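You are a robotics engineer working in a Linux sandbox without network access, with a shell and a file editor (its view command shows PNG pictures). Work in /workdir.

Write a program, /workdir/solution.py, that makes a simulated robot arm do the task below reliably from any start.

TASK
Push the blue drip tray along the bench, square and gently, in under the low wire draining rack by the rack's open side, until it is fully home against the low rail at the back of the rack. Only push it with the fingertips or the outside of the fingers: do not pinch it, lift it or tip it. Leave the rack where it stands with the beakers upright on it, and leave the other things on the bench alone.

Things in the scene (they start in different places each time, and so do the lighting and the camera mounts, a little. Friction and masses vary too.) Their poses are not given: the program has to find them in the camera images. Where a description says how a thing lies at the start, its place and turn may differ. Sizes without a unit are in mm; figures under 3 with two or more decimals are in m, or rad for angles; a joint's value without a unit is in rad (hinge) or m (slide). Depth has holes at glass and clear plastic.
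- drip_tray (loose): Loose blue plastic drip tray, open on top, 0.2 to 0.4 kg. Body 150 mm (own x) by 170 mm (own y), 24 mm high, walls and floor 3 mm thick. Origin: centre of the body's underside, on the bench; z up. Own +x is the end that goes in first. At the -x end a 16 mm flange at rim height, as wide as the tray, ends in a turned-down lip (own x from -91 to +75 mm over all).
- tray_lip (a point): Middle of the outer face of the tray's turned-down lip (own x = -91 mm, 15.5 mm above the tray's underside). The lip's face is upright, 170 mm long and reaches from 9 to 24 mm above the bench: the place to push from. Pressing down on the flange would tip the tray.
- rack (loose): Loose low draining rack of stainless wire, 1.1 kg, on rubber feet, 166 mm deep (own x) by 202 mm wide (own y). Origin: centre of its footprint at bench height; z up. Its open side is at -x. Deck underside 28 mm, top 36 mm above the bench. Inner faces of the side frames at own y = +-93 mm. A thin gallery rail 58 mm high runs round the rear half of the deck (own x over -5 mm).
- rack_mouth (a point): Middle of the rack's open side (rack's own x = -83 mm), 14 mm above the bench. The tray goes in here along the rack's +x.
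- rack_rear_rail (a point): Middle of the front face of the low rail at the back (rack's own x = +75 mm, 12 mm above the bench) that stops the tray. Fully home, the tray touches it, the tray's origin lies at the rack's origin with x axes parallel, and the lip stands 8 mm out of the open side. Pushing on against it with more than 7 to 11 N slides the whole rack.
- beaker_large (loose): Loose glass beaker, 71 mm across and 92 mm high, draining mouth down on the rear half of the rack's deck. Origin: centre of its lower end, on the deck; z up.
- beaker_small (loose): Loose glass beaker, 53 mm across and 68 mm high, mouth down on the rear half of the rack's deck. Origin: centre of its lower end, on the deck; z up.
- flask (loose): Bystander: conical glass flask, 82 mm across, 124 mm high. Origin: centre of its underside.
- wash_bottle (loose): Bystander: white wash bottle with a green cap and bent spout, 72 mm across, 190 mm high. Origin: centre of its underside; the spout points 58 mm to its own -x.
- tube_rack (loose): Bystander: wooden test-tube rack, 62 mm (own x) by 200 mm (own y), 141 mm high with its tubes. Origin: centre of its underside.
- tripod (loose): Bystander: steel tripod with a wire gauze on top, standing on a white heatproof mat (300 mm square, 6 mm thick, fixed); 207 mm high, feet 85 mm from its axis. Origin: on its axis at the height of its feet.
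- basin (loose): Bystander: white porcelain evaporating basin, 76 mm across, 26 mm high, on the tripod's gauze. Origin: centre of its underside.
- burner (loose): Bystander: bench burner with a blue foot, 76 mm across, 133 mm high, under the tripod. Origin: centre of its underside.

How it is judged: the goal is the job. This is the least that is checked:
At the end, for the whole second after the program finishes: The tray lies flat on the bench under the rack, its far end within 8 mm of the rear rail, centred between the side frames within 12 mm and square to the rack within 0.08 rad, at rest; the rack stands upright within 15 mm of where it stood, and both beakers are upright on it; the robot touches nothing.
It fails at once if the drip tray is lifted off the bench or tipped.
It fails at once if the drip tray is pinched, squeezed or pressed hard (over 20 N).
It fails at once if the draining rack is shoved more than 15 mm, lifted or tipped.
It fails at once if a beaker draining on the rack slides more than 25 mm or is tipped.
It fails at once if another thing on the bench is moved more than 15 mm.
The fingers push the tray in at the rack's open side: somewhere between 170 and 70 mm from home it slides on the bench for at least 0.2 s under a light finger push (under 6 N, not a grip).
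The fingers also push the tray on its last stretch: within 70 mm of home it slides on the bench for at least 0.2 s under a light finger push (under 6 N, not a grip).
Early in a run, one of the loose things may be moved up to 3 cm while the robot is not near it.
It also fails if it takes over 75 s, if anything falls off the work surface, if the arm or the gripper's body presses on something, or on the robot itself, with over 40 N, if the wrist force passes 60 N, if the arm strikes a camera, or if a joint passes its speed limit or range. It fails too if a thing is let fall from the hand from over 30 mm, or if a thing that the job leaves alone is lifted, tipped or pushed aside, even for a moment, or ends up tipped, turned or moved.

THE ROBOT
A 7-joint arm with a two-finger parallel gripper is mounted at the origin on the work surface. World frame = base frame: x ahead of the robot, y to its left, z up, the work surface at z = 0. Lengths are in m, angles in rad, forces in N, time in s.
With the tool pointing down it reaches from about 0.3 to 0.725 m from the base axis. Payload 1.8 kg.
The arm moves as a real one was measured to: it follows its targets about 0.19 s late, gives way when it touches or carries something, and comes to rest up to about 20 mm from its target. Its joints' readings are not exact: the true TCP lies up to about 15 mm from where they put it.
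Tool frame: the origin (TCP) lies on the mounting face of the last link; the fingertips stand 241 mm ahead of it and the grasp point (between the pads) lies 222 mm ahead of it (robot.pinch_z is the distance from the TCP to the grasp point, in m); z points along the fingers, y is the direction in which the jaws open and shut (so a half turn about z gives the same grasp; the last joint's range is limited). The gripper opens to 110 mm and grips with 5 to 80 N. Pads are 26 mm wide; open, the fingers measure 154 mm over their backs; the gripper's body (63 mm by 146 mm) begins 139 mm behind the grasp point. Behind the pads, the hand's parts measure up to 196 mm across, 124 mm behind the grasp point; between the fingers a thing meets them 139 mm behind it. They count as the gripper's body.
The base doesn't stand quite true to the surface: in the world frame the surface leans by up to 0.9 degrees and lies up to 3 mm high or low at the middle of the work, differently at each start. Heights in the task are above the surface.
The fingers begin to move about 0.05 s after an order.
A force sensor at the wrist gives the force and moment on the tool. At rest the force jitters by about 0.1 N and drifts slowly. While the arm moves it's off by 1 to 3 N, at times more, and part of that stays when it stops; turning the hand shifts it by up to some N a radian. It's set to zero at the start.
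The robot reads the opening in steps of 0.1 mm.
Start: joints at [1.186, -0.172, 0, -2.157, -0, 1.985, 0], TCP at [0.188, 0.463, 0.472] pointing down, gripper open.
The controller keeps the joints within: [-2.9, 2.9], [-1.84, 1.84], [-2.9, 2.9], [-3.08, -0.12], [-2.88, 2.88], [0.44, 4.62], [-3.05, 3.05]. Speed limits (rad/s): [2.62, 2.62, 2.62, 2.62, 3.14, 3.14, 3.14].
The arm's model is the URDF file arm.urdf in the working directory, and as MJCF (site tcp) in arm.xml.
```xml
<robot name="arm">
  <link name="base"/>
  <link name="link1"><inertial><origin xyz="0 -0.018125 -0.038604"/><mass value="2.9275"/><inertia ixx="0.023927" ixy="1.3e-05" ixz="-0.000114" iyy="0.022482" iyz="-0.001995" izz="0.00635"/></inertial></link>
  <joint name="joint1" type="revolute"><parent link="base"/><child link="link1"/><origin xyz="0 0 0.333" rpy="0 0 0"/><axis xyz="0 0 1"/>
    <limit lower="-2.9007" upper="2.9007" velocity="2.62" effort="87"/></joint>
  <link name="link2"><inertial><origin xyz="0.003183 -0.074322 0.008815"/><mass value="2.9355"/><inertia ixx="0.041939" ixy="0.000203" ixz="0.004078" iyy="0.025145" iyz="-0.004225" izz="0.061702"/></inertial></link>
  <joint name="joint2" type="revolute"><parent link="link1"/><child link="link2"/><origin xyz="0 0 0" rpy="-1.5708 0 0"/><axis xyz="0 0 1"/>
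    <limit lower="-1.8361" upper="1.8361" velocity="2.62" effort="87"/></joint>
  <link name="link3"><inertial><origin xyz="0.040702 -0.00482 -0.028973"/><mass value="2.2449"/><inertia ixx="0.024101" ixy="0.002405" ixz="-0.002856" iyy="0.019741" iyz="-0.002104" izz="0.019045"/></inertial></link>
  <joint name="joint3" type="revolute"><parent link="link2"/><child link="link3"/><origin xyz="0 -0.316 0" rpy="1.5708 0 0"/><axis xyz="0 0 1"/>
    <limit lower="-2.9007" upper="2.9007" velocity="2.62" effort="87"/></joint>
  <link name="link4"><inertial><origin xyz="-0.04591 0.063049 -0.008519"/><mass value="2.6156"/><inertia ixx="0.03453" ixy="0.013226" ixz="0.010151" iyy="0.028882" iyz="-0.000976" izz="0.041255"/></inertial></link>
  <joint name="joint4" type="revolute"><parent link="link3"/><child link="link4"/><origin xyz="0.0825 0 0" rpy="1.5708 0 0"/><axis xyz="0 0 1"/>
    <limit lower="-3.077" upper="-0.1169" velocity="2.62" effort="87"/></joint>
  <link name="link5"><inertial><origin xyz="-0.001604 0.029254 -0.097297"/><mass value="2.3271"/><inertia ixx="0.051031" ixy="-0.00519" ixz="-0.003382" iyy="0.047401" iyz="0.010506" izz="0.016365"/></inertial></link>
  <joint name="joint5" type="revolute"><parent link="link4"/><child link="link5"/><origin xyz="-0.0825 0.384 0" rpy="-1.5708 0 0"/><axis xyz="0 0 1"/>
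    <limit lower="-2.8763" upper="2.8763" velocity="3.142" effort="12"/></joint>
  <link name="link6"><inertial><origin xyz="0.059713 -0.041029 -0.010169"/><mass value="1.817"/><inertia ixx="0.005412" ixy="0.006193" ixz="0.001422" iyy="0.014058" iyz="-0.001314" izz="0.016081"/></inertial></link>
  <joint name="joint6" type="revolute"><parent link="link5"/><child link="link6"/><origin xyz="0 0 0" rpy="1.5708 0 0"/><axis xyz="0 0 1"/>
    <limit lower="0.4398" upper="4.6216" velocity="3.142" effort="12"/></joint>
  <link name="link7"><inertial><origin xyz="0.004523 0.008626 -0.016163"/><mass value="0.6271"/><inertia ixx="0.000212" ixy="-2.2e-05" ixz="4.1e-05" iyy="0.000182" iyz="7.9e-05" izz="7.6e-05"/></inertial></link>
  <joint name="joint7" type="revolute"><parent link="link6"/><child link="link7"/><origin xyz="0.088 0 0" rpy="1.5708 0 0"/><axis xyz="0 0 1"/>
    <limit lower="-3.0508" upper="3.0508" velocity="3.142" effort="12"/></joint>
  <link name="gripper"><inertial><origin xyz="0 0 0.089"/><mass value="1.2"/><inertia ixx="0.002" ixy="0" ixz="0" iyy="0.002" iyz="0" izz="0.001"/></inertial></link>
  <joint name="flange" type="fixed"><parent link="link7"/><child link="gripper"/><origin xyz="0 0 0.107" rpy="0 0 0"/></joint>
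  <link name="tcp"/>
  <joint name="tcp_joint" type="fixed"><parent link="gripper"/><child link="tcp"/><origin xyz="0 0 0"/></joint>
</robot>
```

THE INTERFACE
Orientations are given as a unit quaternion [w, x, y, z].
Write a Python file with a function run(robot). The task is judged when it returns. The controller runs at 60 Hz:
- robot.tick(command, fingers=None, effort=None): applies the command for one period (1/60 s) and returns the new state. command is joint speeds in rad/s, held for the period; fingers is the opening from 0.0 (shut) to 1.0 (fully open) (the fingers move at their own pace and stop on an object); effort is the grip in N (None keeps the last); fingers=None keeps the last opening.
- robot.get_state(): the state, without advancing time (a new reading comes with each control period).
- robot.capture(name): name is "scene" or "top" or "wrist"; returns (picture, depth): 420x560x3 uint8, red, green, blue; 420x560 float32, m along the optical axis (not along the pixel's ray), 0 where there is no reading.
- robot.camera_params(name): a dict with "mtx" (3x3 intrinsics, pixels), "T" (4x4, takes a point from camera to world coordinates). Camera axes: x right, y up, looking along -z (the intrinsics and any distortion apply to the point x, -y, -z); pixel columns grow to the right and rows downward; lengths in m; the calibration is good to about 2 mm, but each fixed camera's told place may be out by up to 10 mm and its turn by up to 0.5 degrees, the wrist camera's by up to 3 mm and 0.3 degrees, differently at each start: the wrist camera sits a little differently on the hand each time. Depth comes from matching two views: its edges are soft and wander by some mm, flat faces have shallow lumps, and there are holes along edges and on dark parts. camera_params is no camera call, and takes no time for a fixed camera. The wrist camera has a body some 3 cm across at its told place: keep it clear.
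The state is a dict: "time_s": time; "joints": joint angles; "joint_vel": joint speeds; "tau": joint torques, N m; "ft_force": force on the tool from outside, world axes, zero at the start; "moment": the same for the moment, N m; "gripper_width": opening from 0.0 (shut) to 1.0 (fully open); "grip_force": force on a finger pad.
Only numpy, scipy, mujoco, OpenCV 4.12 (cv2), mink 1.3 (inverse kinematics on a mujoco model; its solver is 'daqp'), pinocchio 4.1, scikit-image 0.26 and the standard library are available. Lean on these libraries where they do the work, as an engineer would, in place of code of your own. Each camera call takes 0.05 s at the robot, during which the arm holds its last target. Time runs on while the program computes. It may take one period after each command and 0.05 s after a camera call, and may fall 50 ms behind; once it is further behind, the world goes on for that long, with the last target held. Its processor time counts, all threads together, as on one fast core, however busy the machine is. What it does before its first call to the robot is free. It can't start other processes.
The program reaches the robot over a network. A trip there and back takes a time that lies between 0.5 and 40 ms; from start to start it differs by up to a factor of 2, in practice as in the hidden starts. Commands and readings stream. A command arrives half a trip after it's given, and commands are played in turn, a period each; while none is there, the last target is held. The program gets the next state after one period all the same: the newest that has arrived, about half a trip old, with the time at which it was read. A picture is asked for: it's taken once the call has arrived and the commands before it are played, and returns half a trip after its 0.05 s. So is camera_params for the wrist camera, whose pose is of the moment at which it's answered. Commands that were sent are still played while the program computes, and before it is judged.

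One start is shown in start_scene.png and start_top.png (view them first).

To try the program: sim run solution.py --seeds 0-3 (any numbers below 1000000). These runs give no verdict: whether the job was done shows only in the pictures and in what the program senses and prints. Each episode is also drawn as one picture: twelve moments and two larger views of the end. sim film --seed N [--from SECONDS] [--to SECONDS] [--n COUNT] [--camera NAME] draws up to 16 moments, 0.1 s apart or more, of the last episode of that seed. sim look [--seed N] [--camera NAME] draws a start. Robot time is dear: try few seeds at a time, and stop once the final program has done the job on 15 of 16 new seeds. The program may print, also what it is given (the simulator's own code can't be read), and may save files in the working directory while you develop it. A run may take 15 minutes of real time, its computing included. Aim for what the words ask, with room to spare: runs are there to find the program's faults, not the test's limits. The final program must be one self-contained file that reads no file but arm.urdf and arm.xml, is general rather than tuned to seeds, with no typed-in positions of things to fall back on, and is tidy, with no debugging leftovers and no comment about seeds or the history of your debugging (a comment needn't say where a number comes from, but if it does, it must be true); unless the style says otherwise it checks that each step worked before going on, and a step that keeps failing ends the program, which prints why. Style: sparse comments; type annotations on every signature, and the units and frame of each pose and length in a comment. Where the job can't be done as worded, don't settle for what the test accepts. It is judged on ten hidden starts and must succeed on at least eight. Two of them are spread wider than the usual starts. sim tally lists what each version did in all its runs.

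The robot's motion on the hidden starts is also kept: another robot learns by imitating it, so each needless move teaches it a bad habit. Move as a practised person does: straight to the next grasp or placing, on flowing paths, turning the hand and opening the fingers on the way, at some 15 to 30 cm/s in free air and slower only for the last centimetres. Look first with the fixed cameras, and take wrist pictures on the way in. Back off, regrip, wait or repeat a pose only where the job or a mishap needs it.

View /workdir/start_scene.png

View /workdir/start_top.png

```bash
cd /workdir; ls -la; cat arm.xml; sim --help; nproc
```

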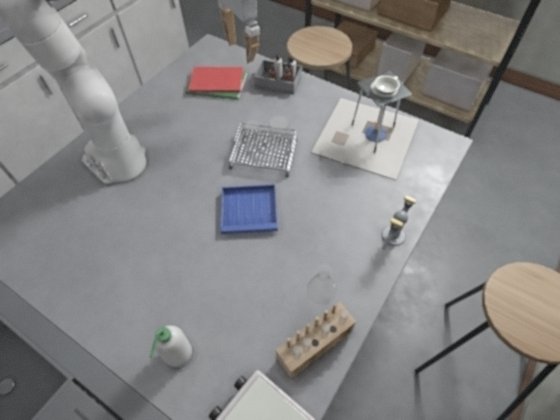

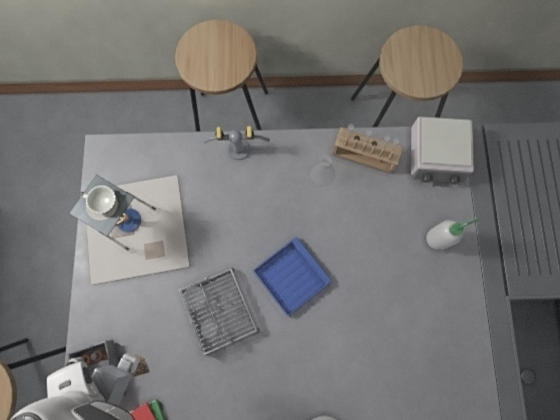

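```text
total 584
drwxr-xr-x  3 agent agent   4096 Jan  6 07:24 .
drwxr-xr-x 23 root  root    4096 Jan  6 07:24 ..
-rw-r--r--  1 agent agent   3543 Jan  1  1970 arm.urdf
-rw-r--r--  1 agent agent   2513 Jan  1  1970 arm.xml
drwxr-xr-x  2 agent agent   4096 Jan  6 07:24 pics
-rw-r--r--  1 agent agent 287116 Jan  1  1970 start_scene.png
-rw-r--r--  1 agent agent 283410 Jan  1  1970 start_top.png
<mujoco model="arm">
  <compiler angle="radian" eulerseq="XYZ"/>
  <worldbody>
    <body name="link1" pos="0 0 0.333" euler="0 0 0">
      <joint name="joint1" axis="0 0 1" range="-2.9007 2.9007" armature="0.17"/>
      <inertial pos="0 -0.018125 -0.038604" mass="2.9275" fullinertia="0.023927 0.022482 0.00635 1.3e-05 -0.000114 -0.001995"/>
      <body name="link2" pos="0 0 0" euler="-1.5708 0 0">
        <joint name="joint2" axis="0 0 1" range="-1.8361 1.8361" armature="0.142"/>
        <inertial pos="0.003183 -0.074322 0.008815" mass="2.9355" fullinertia="0.041939 0.025145 0.061702 0.000203 0.004078 -0.004225"/>
        <body name="link3" pos="0 -0.316 0" euler="1.5708 0 0">
          <joint name="joint3" axis="0 0 1" range="-2.9007 2.9007" armature="0.112"/>
          <inertial pos="0.040702 -0.00482 -0.028973" mass="2.2449" fullinertia="0.024101 0.019741 0.019045 0.002405 -0.002856 -0.002104"/>
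          <body name="link4" pos="0.0825 0 0" euler="1.5708 0 0">
            <joint name="joint4" axis="0 0 1" range="-3.077 -0.1169" armature="0.115"/>
            <inertial pos="-0.04591 0.063049 -0.008519" mass="2.6156" fullinertia="0.03453 0.028882 0.041255 0.013226 0.010151 -0.000976"/>
            <body name="link5" pos="-0.0825 0.384 0" euler="-1.5708 0 0">
              <joint name="joint5" axis="0 0 1" range="-2.8763 2.8763" armature="0.0456"/>
              <inertial pos="-0.001604 0.029254 -0.097297" mass="2.3271" fullinertia="0.051031 0.047401 0.016365 -0.00519 -0.003382 0.010506"/>
              <body name="link6" pos="0 0 0" euler="1.5708 0 0">
                <joint name="joint6" axis="0 0 1" range="0.4398 4.6216" armature="0.0421"/>
                <inertial pos="0.059713 -0.041029 -0.010169" mass="1.817" fullinertia="0.005412 0.014058 0.016081 0.006193 0.001422 -0.001314"/>
                <body name="link7" pos="0.088 0 0" euler="1.5708 0 0">
                  <joint name="joint7" axis="0 0 1" range="-3.0508 3.0508" armature="0.0293"/>
                  <inertial pos="0.004523 0.008626 -0.016163" mass="0.6271" fullinertia="0.000212 0.000182 7.6e-05 -2.2e-05 4.1e-05 7.9e-05"/>
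                  <body name="gripper" pos="0 0 0.107" euler="0 0 0">
                    <inertial pos="0 0 0.089" mass="1.2" diaginertia="0.002 0.002 0.001"/>
                    <site name="tcp" pos="0 0 0"/>
                  </body>
                </body>
              </body>
            </body>
          </body>
        </body>
      </body>
    </body>
  </worldbody>
</mujoco>usage: sim [-h] {run,look,film,tally} ...

positional arguments:
  {run,look,film,tally}

options:
  -h, --help            show this help message and exit
4
```

```bash
cd /workdir; for c in run look film tally; do sim $c --help; done; ls pics; python -c "import matplotlib; print(matplotlib.__version__)"; python --version; for s in 1 2 3 4 5 6; do sim look --seed $s --camera top; done; ls pics
```

```text
usage: sim run [-h] [--seeds SEEDS] [--film] program

positional arguments:
  program

options:
  -h, --help     show this help message and exit
  --seeds SEEDS
  --film
usage: sim look [-h] [--seed SEED] [--camera CAMERA]

options:
  -h, --help       show this help message and exit
  --seed SEED
  --camera CAMERA
usage: sim film [-h] [--seed SEED] [--from START] [--to STOP] [--n N]
                [--camera CAMERA]

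options:
  -h, --help       show this help message and exit
  --seed SEED
  --from START
  --to STOP
  --n N
  --camera CAMERA
usage: sim tally [-h] [program]

positional arguments:
  program

options:
  -h, --help  show this help message and exit
Python 3.13.15
picture: /workdir/pics/look_1.png
picture: /workdir/pics/look_2.png
picture: /workdir/pics/look_3.png
picture: /workdir/pics/look_4.png
picture: /workdir/pics/look_5.png
picture: /workdir/pics/look_6.png
look_1.png
look_2.png
look_3.png
look_4.png
look_5.png
look_6.png
Traceback (most recent call last):
  File "<string>", line 1, in <module>
    import matplotlib; print(matplotlib.__version__)
    ^^^^^^^^^^^^^^^^^
ModuleNotFoundError: No module named 'matplotlib'
```

```bash
cd /workdir; mkdir -p data; cat > grab.py <<'E'
import numpy as np, time, os, glob
def run(robot):
    d={}
    for n in ("top","scene","wrist"):
        im,de=robot.capture(n); p=robot.camera_params(n)
        d[n+"_im"]=im; d[n+"_d"]=de; d[n+"_K"]=p["mtx"]; d[n+"_T"]=p["T"]
        print(n,p, robot.get_state()["time_s"])
    s=robot.get_state(); print(s, [a for a in dir(robot) if a[0]!='_'])
    d["q"]=s["joints"]
    k=len(glob.glob("data/s_*.npz"))
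    np.savez_compressed(f"data/s_{k}.npz",**d)
E
sim run grab.py --seeds 0-0; ls data pics; python -c "
import cv2,numpy as np
ims=[cv2.imread(f'pics/look_{i}.png') for i in range(1,7)]
print(ims[0].shape)
cv2.imwrite('m.png',np.vstack([np.hstack(ims[:3]),np.hstack(ims[3:])]))"
```

View /workdir/m.png

```text
seed 0: ran (1.74 s, 0.26 s of it while the program computed)
  peaks (forces smoothed over 0.04 s; joint_speed as a share of its limit): {'wrist_N': 0.03, 'joint_speed': 0.0}
  printed:
    top {'mtx': array([[415.72388157,   0.        , 284.62015558],
           [  0.        , 415.72388157, 220.12894971],
           [  0.        ,   0.        ,   1.        ]]), 'T': array([[-0.02701189,  0.97441999, -0.22310545,  0.3550639 ],
           [-0.99957575, -0.02876124, -0.0045947 ,  0.07012242],
           [-0.01089396,  0.22288669,  0.97478349,  1.2594008 ],
           [ 0.        ,  0.        ,  0.        ,  1.        ]])} 0.0583
    scene {'mtx': array([[418.11226454,   0.        , 281.3330071 ],
           [  0.        , 418.11226454, 206.37063699],
           [  0.        ,   0.        ,   1.        ]]), 'T': array([[ 0.83480582, -0.44935427,  0.31808801,  0.9702313 ],
           [ 0.55052686,  0.67672126, -0.48884405, -0.48719731],
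           [ 0.00440724,  0.58320586,  0.81231244,  1.10529165],
           [ 0.        ,  0.        ,  0.        ,  1.        ]])} 0.1167
    wrist {'mtx': array([[427.17721304,   0.        , 289.45657133],
           [  0.        , 427.17721304, 207.58414216],
           [  0.        ,   0.        ,   1.        ]]), 'T': array([[ 9.26565760e-01,  3.67700111e-01,  7.91992418e-02,
             2.10219644e-01],
           [-3.76132750e-01,  9.05912534e-01,  1.94542114e-01,
             5.30011559e-01],
           [-2.14428669e-04, -2.10045491e-01,  9.77691590e-01,
             4.52444050e-01],
           [ 0.00000000e+00,  0.00000000e+00,  0.00000000e+00,
             1.00000000e+00]])} 0.1833
    {'time_s': 0.1833, 'joints': array([ 1.18599953e+00, -1.71467617e-01, -1.03052806e-04, -2.15634780e+00,
            3.68694236e-06,  1.98532245e+00,  1.73739925e-05]), 'joint_vel': array([ 5.37179159e-04, -7.51694634e-05,  5.97566745e-04,  9.32507162e-04,
           -3.17170752e-04, -1.12085040e-05, -5.55589594e-04]), 'tau': array([-6.89875340e-02, -2.72874520e+01, -2.76378289e-01,  2.49632625e+01,
            7.76423314e-01,  2.56795896e+00, -1.11345977e-02]), 'ft_force': array([0.05200513, 0.13572415, 0.03170347]), 'moment': array([-0.0056693 ,  0.00426105,  0.01146387]), 'grip_force': 0.0, 'gripper_width': 1.0003529411764707} ['PlanningError', 'camera_params', 'capture', 'get_state', 'pinch_z', 'tick']
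1 run
data:
s_0.npz

pics:
look_1.png
look_2.png
look_3.png
look_4.png
look_5.png
look_6.png
(420, 560, 3)
```

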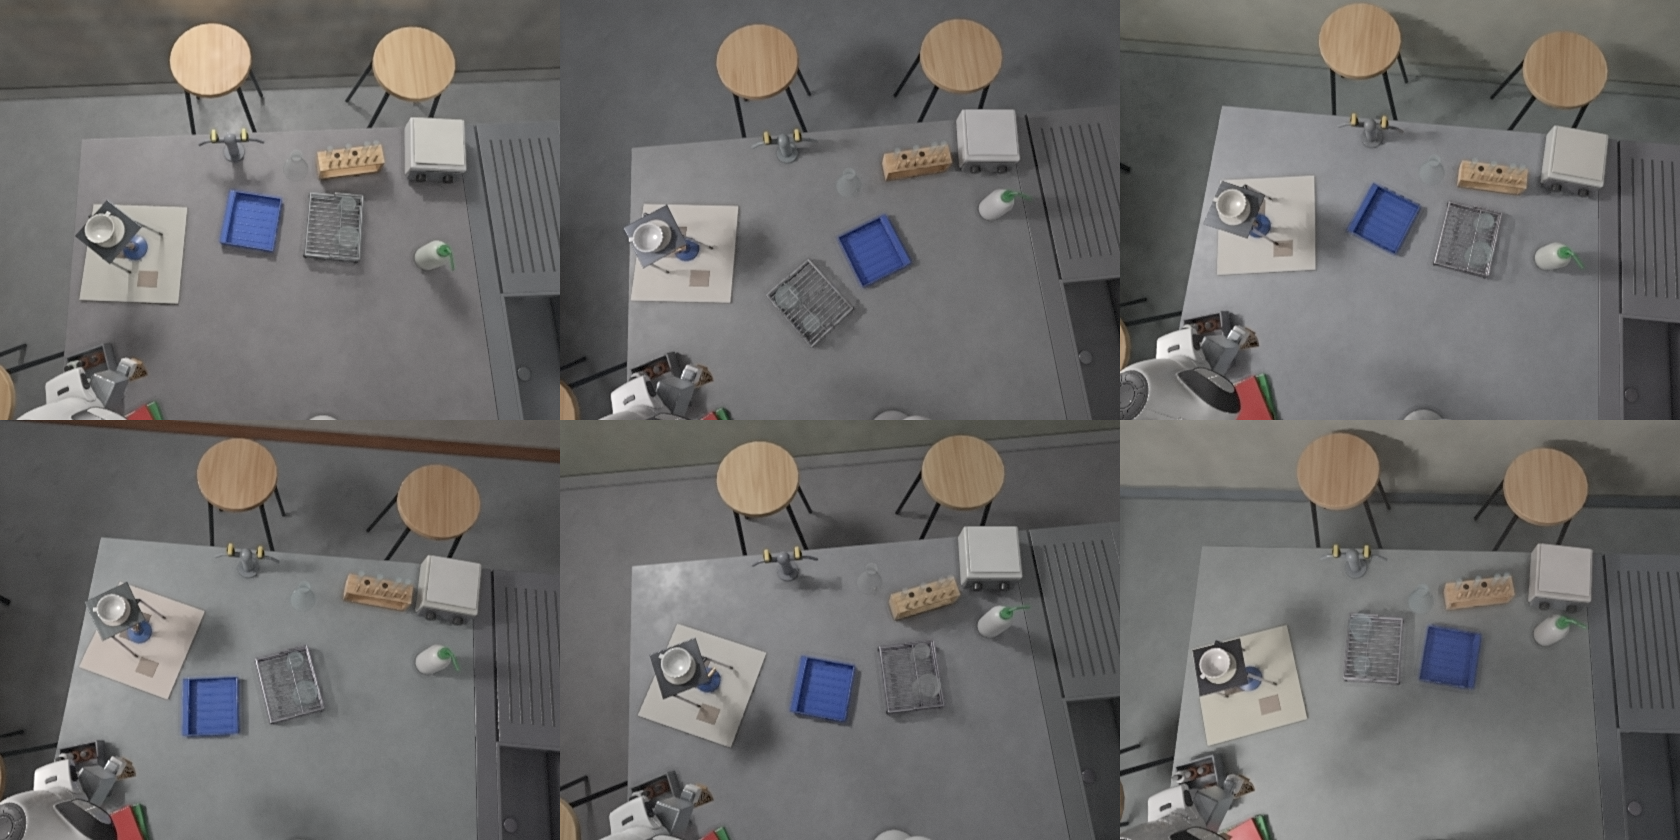

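```bash
cd /workdir; sed -i '/print/d; s/^    s=robot.*//' grab.py; sed -i 's/d\["q"\]=s\["joints"\]/d["q"]=robot.get_state()["joints"]/' grab.py; for s in $(seq 1 15); do sim run grab.py --seeds $s-$s | head -1; done; ls data
cat > ortho.py <<'E'
import numpy as np, cv2, sys
def cloud(d,K,T):
    v,u=np.mgrid[:d.shape[0],:d.shape[1]]
    P=np.stack([(u-K[0,2])/K[0,0]*d,-(v-K[1,2])/K[1,1]*d,-d],-1)
    return P@T[:3,:3].T+T[:3,3]
if __name__=="__main__":
  rows=[]
  for k in (0,1):
    D=np.load(f"data/s_{k}.npz"); row=[]
    for n in ("top","scene"):
        P=cloud(D[n+"_d"],D[n+"_K"],D[n+"_T"])
        h=cv2.applyColorMap(np.clip((P[...,2]+.02)/.09*255,0,255).astype(np.uint8),cv2.COLORMAP_TURBO); h[D[n+"_d"]==0]=0
        sl=(slice(170,370),slice(170,370)) if n=="top" else (slice(90,290),slice(170,370))
        row+=[cv2.resize(x[sl],None,fx=2.5,fy=2.5,interpolation=cv2.INTER_NEAREST) for x in (D[n+"_im"][...,::-1],h)]
    rows.append(np.hstack(row))
  cv2.imwrite("m.png",np.vstack(rows))
E
python ortho.py
```

View /workdir/m.png

```text
seed 1: ran (1.62 s, 0.14 s of it while the program computed)
seed 2: ran (1.77 s, 0.27 s of it while the program computed)
seed 3: ran (1.57 s, 0.08 s of it while the program computed)
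seed 4: ran (1.69 s, 0.21 s of it while the program computed)
seed 5: ran (1.57 s, 0.1 s of it while the program computed)
seed 6: ran (1.57 s, 0.08 s of it while the program computed)
seed 7: ran (1.65 s, 0.16 s of it while the program computed)
seed 8: ran (1.66 s, 0.17 s of it while the program computed)
seed 9: ran (1.6 s, 0.12 s of it while the program computed)
seed 10: ran (1.63 s, 0.15 s of it while the program computed)
seed 11: ran (1.64 s, 0.14 s of it while the program computed)
seed 12: ran (1.57 s, 0.09 s of it while the program computed)
seed 13: ran (1.66 s, 0.17 s of it while the program computed)
seed 14: ran (1.62 s, 0.13 s of it while the program computed)
seed 15: ran (1.59 s, 0.1 s of it while the program computed)
s_0.npz
s_1.npz
s_10.npz
s_11.npz
s_12.npz
s_13.npz
s_14.npz
s_15.npz
s_2.npz
s_3.npz
s_4.npz
s_5.npz
s_6.npz
s_7.npz
s_8.npz
s_9.npz
```

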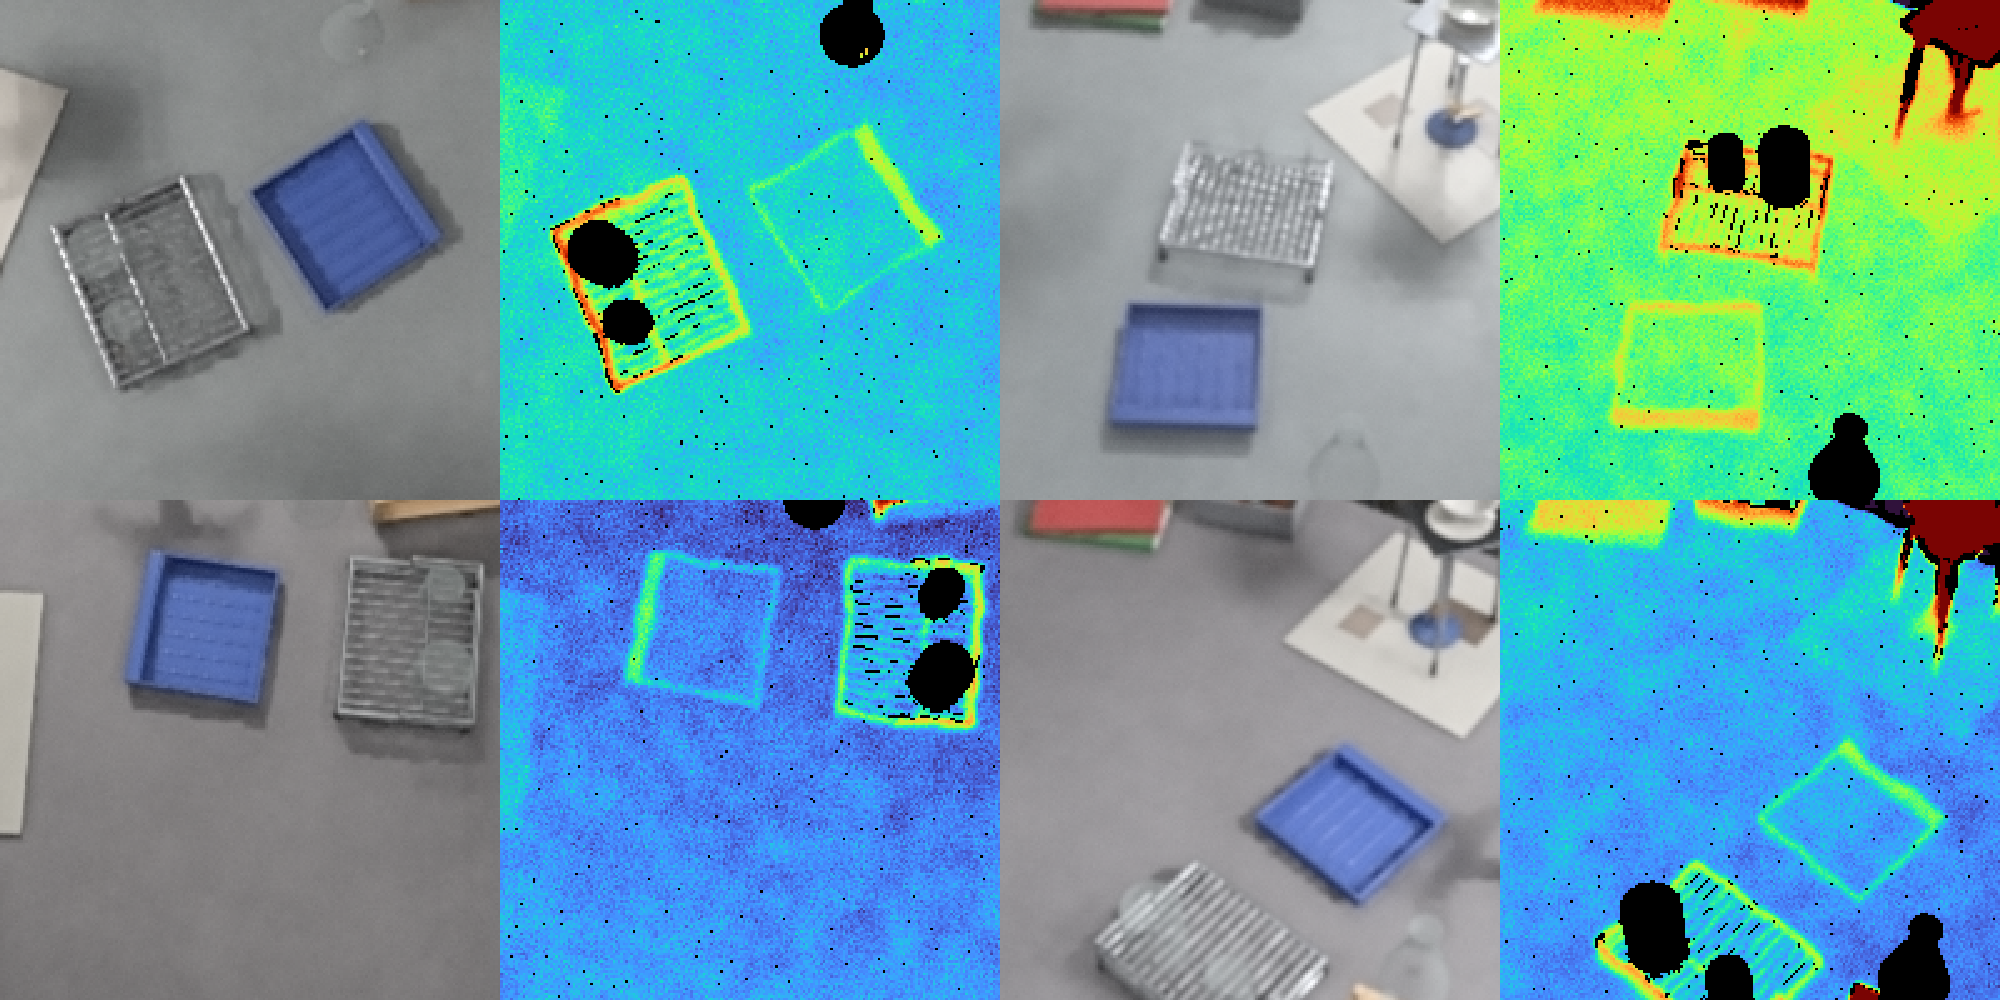

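```bash
cd /workdir; cat > t.py <<'E'
import numpy as np, cv2, mujoco
from ortho import cloud
np.set_printoptions(precision=4,suppress=True)
m=mujoco.MjModel.from_xml_path("arm.xml"); d=mujoco.MjData(m)
row=[]
for k in range(4):
    D=np.load(f"data/s_{k}.npz"); d.qpos[:]=D["q"]; mujoco.mj_kinematics(m,d)
    T=np.eye(4); T[:3,:3]=d.site_xmat[0].reshape(3,3); T[:3,3]=d.site_xpos[0]
    print(T if k==0 else "");print(np.linalg.inv(T)@D["wrist_T"], D["wrist_K"])
    de=D["wrist_d"]; h=cv2.applyColorMap(np.clip(de/.6*255,0,255).astype(np.uint8),cv2.COLORMAP_TURBO); h[de==0]=0
    row.append(np.vstack([D["wrist_im"][...,::-1],h]))
cv2.imwrite("m.png",np.hstack(row[:3]))
ims=[np.load(f"data/s_{k}.npz")["top_im"][90:400,40:500,::-1] for k in range(16)]
cv2.imwrite("m2.png",np.vstack([np.hstack(ims[i*4:i*4+4]) for i in range(4)]))
E
python t.py
```

View /workdir/m.png

View /workdir/m2.png

```text
[[ 0.3755  0.9268  0.0001  0.1878]
 [ 0.9268 -0.3755  0.0004  0.4636]
 [ 0.0004 -0.     -1.      0.4725]
 [ 0.      0.      0.      1.    ]]
[[-0.0007  0.9776  0.2105  0.07  ]
 [ 1.      0.0006  0.0003 -0.0042]
 [ 0.0002  0.2105 -0.9776  0.0201]
 [ 0.      0.      0.      1.    ]] [[427.1772   0.     289.4566]
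 [  0.     427.1772 207.5841]
 [  0.       0.       1.    ]]

[[-0.0008  0.9776  0.2105  0.07  ]
 [ 1.      0.0007  0.0003 -0.0041]
 [ 0.0002  0.2105 -0.9776  0.0201]
 [ 0.      0.      0.      1.    ]] [[427.1772   0.     289.4566]
 [  0.     427.1772 207.5841]
 [  0.       0.       1.    ]]

[[-0.0007  0.9776  0.2105  0.07  ]
 [ 1.      0.0007  0.0003 -0.0042]
 [ 0.0002  0.2105 -0.9776  0.0201]
 [ 0.      0.      0.      1.    ]] [[427.1772   0.     289.4566]
 [  0.     427.1772 207.5841]
 [  0.       0.       1.    ]]

[[-0.0008  0.9776  0.2105  0.07  ]
 [ 1.      0.0007  0.0004 -0.0041]
 [ 0.0002  0.2105 -0.9776  0.0201]
 [ 0.      0.      0.      1.    ]] [[427.1772   0.     289.4566]
 [  0.     427.1772 207.5841]
 [  0.       0.       1.    ]]
```

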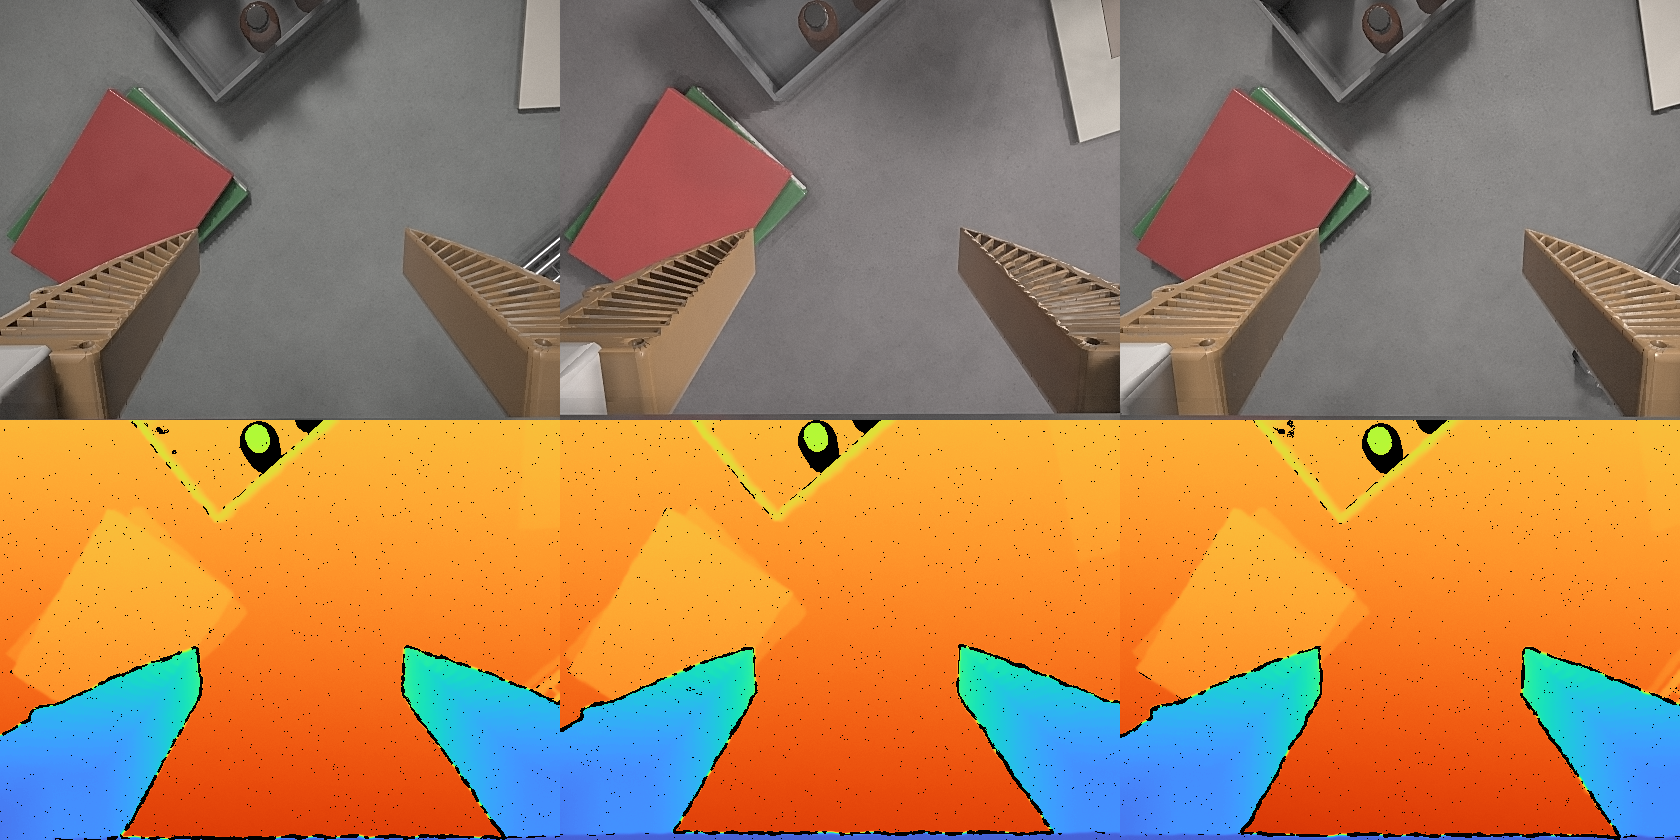

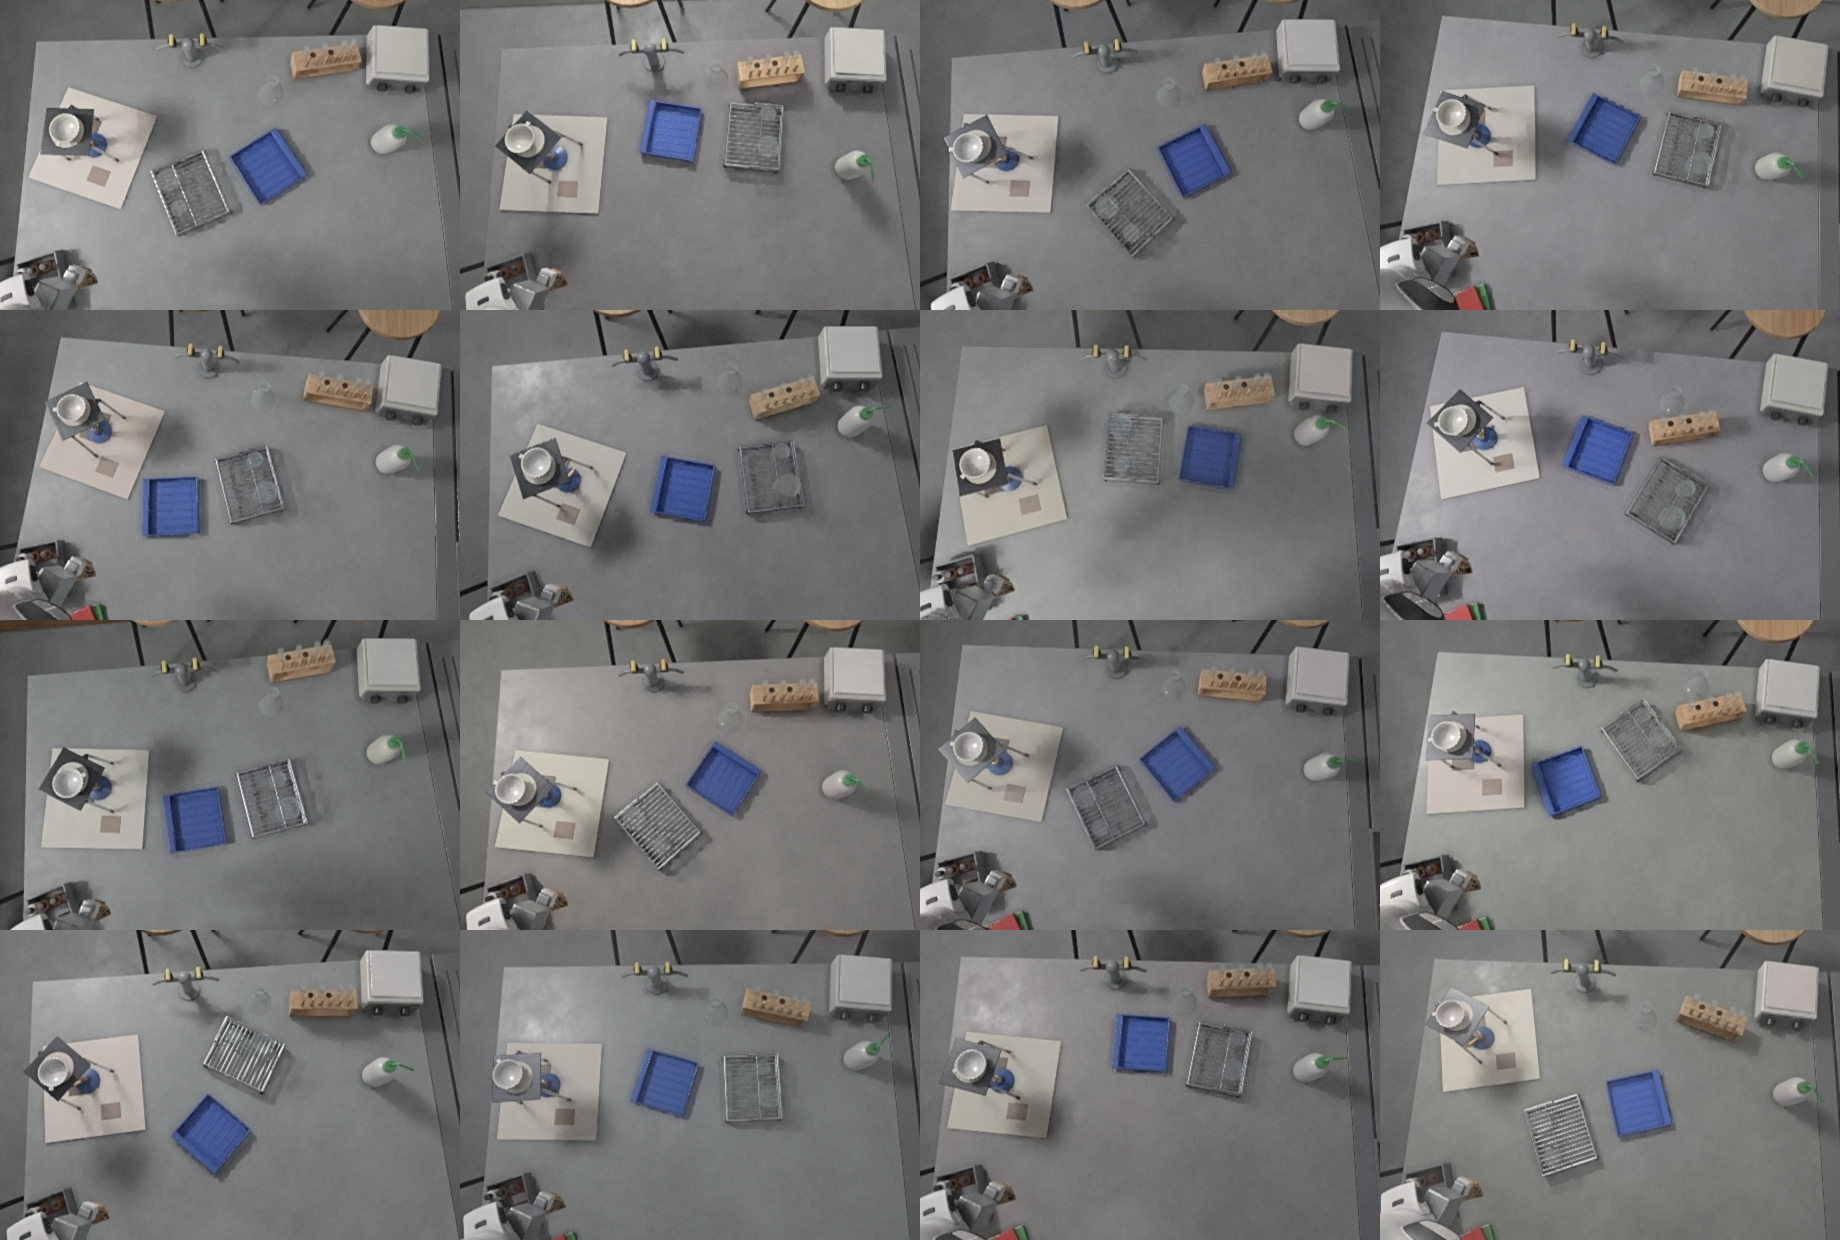

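```bash
cd /workdir; cat > t.py <<'E'
import numpy as np
from ortho import cloud
D=np.load("data/s_0.npz"); P=cloud(D["top_d"],D["top_K"],D["top_T"])
for u,v in [(170+150/2.5,170+280/2.5),(170+345/2.5,170+215/2.5),(170+185/2.5,170+180/2.5),(170+248/2.5,170+330/2.5),(170+365/2.5,170+128/2.5),(170+435/2.5,170+238/2.5)]: print(P[int(v),int(u)])
E
python t.py
```

```text
[0.45581277 0.24315665 0.01719844]
[0.52845514 0.00816076 0.00521848]
[0.57313564 0.19982468 0.02776087]
[0.39425628 0.1282827  0.02085204]
[ 0.63215961 -0.01944326  0.02453829]
[ 0.49613711 -0.09692339  0.02222249]
```

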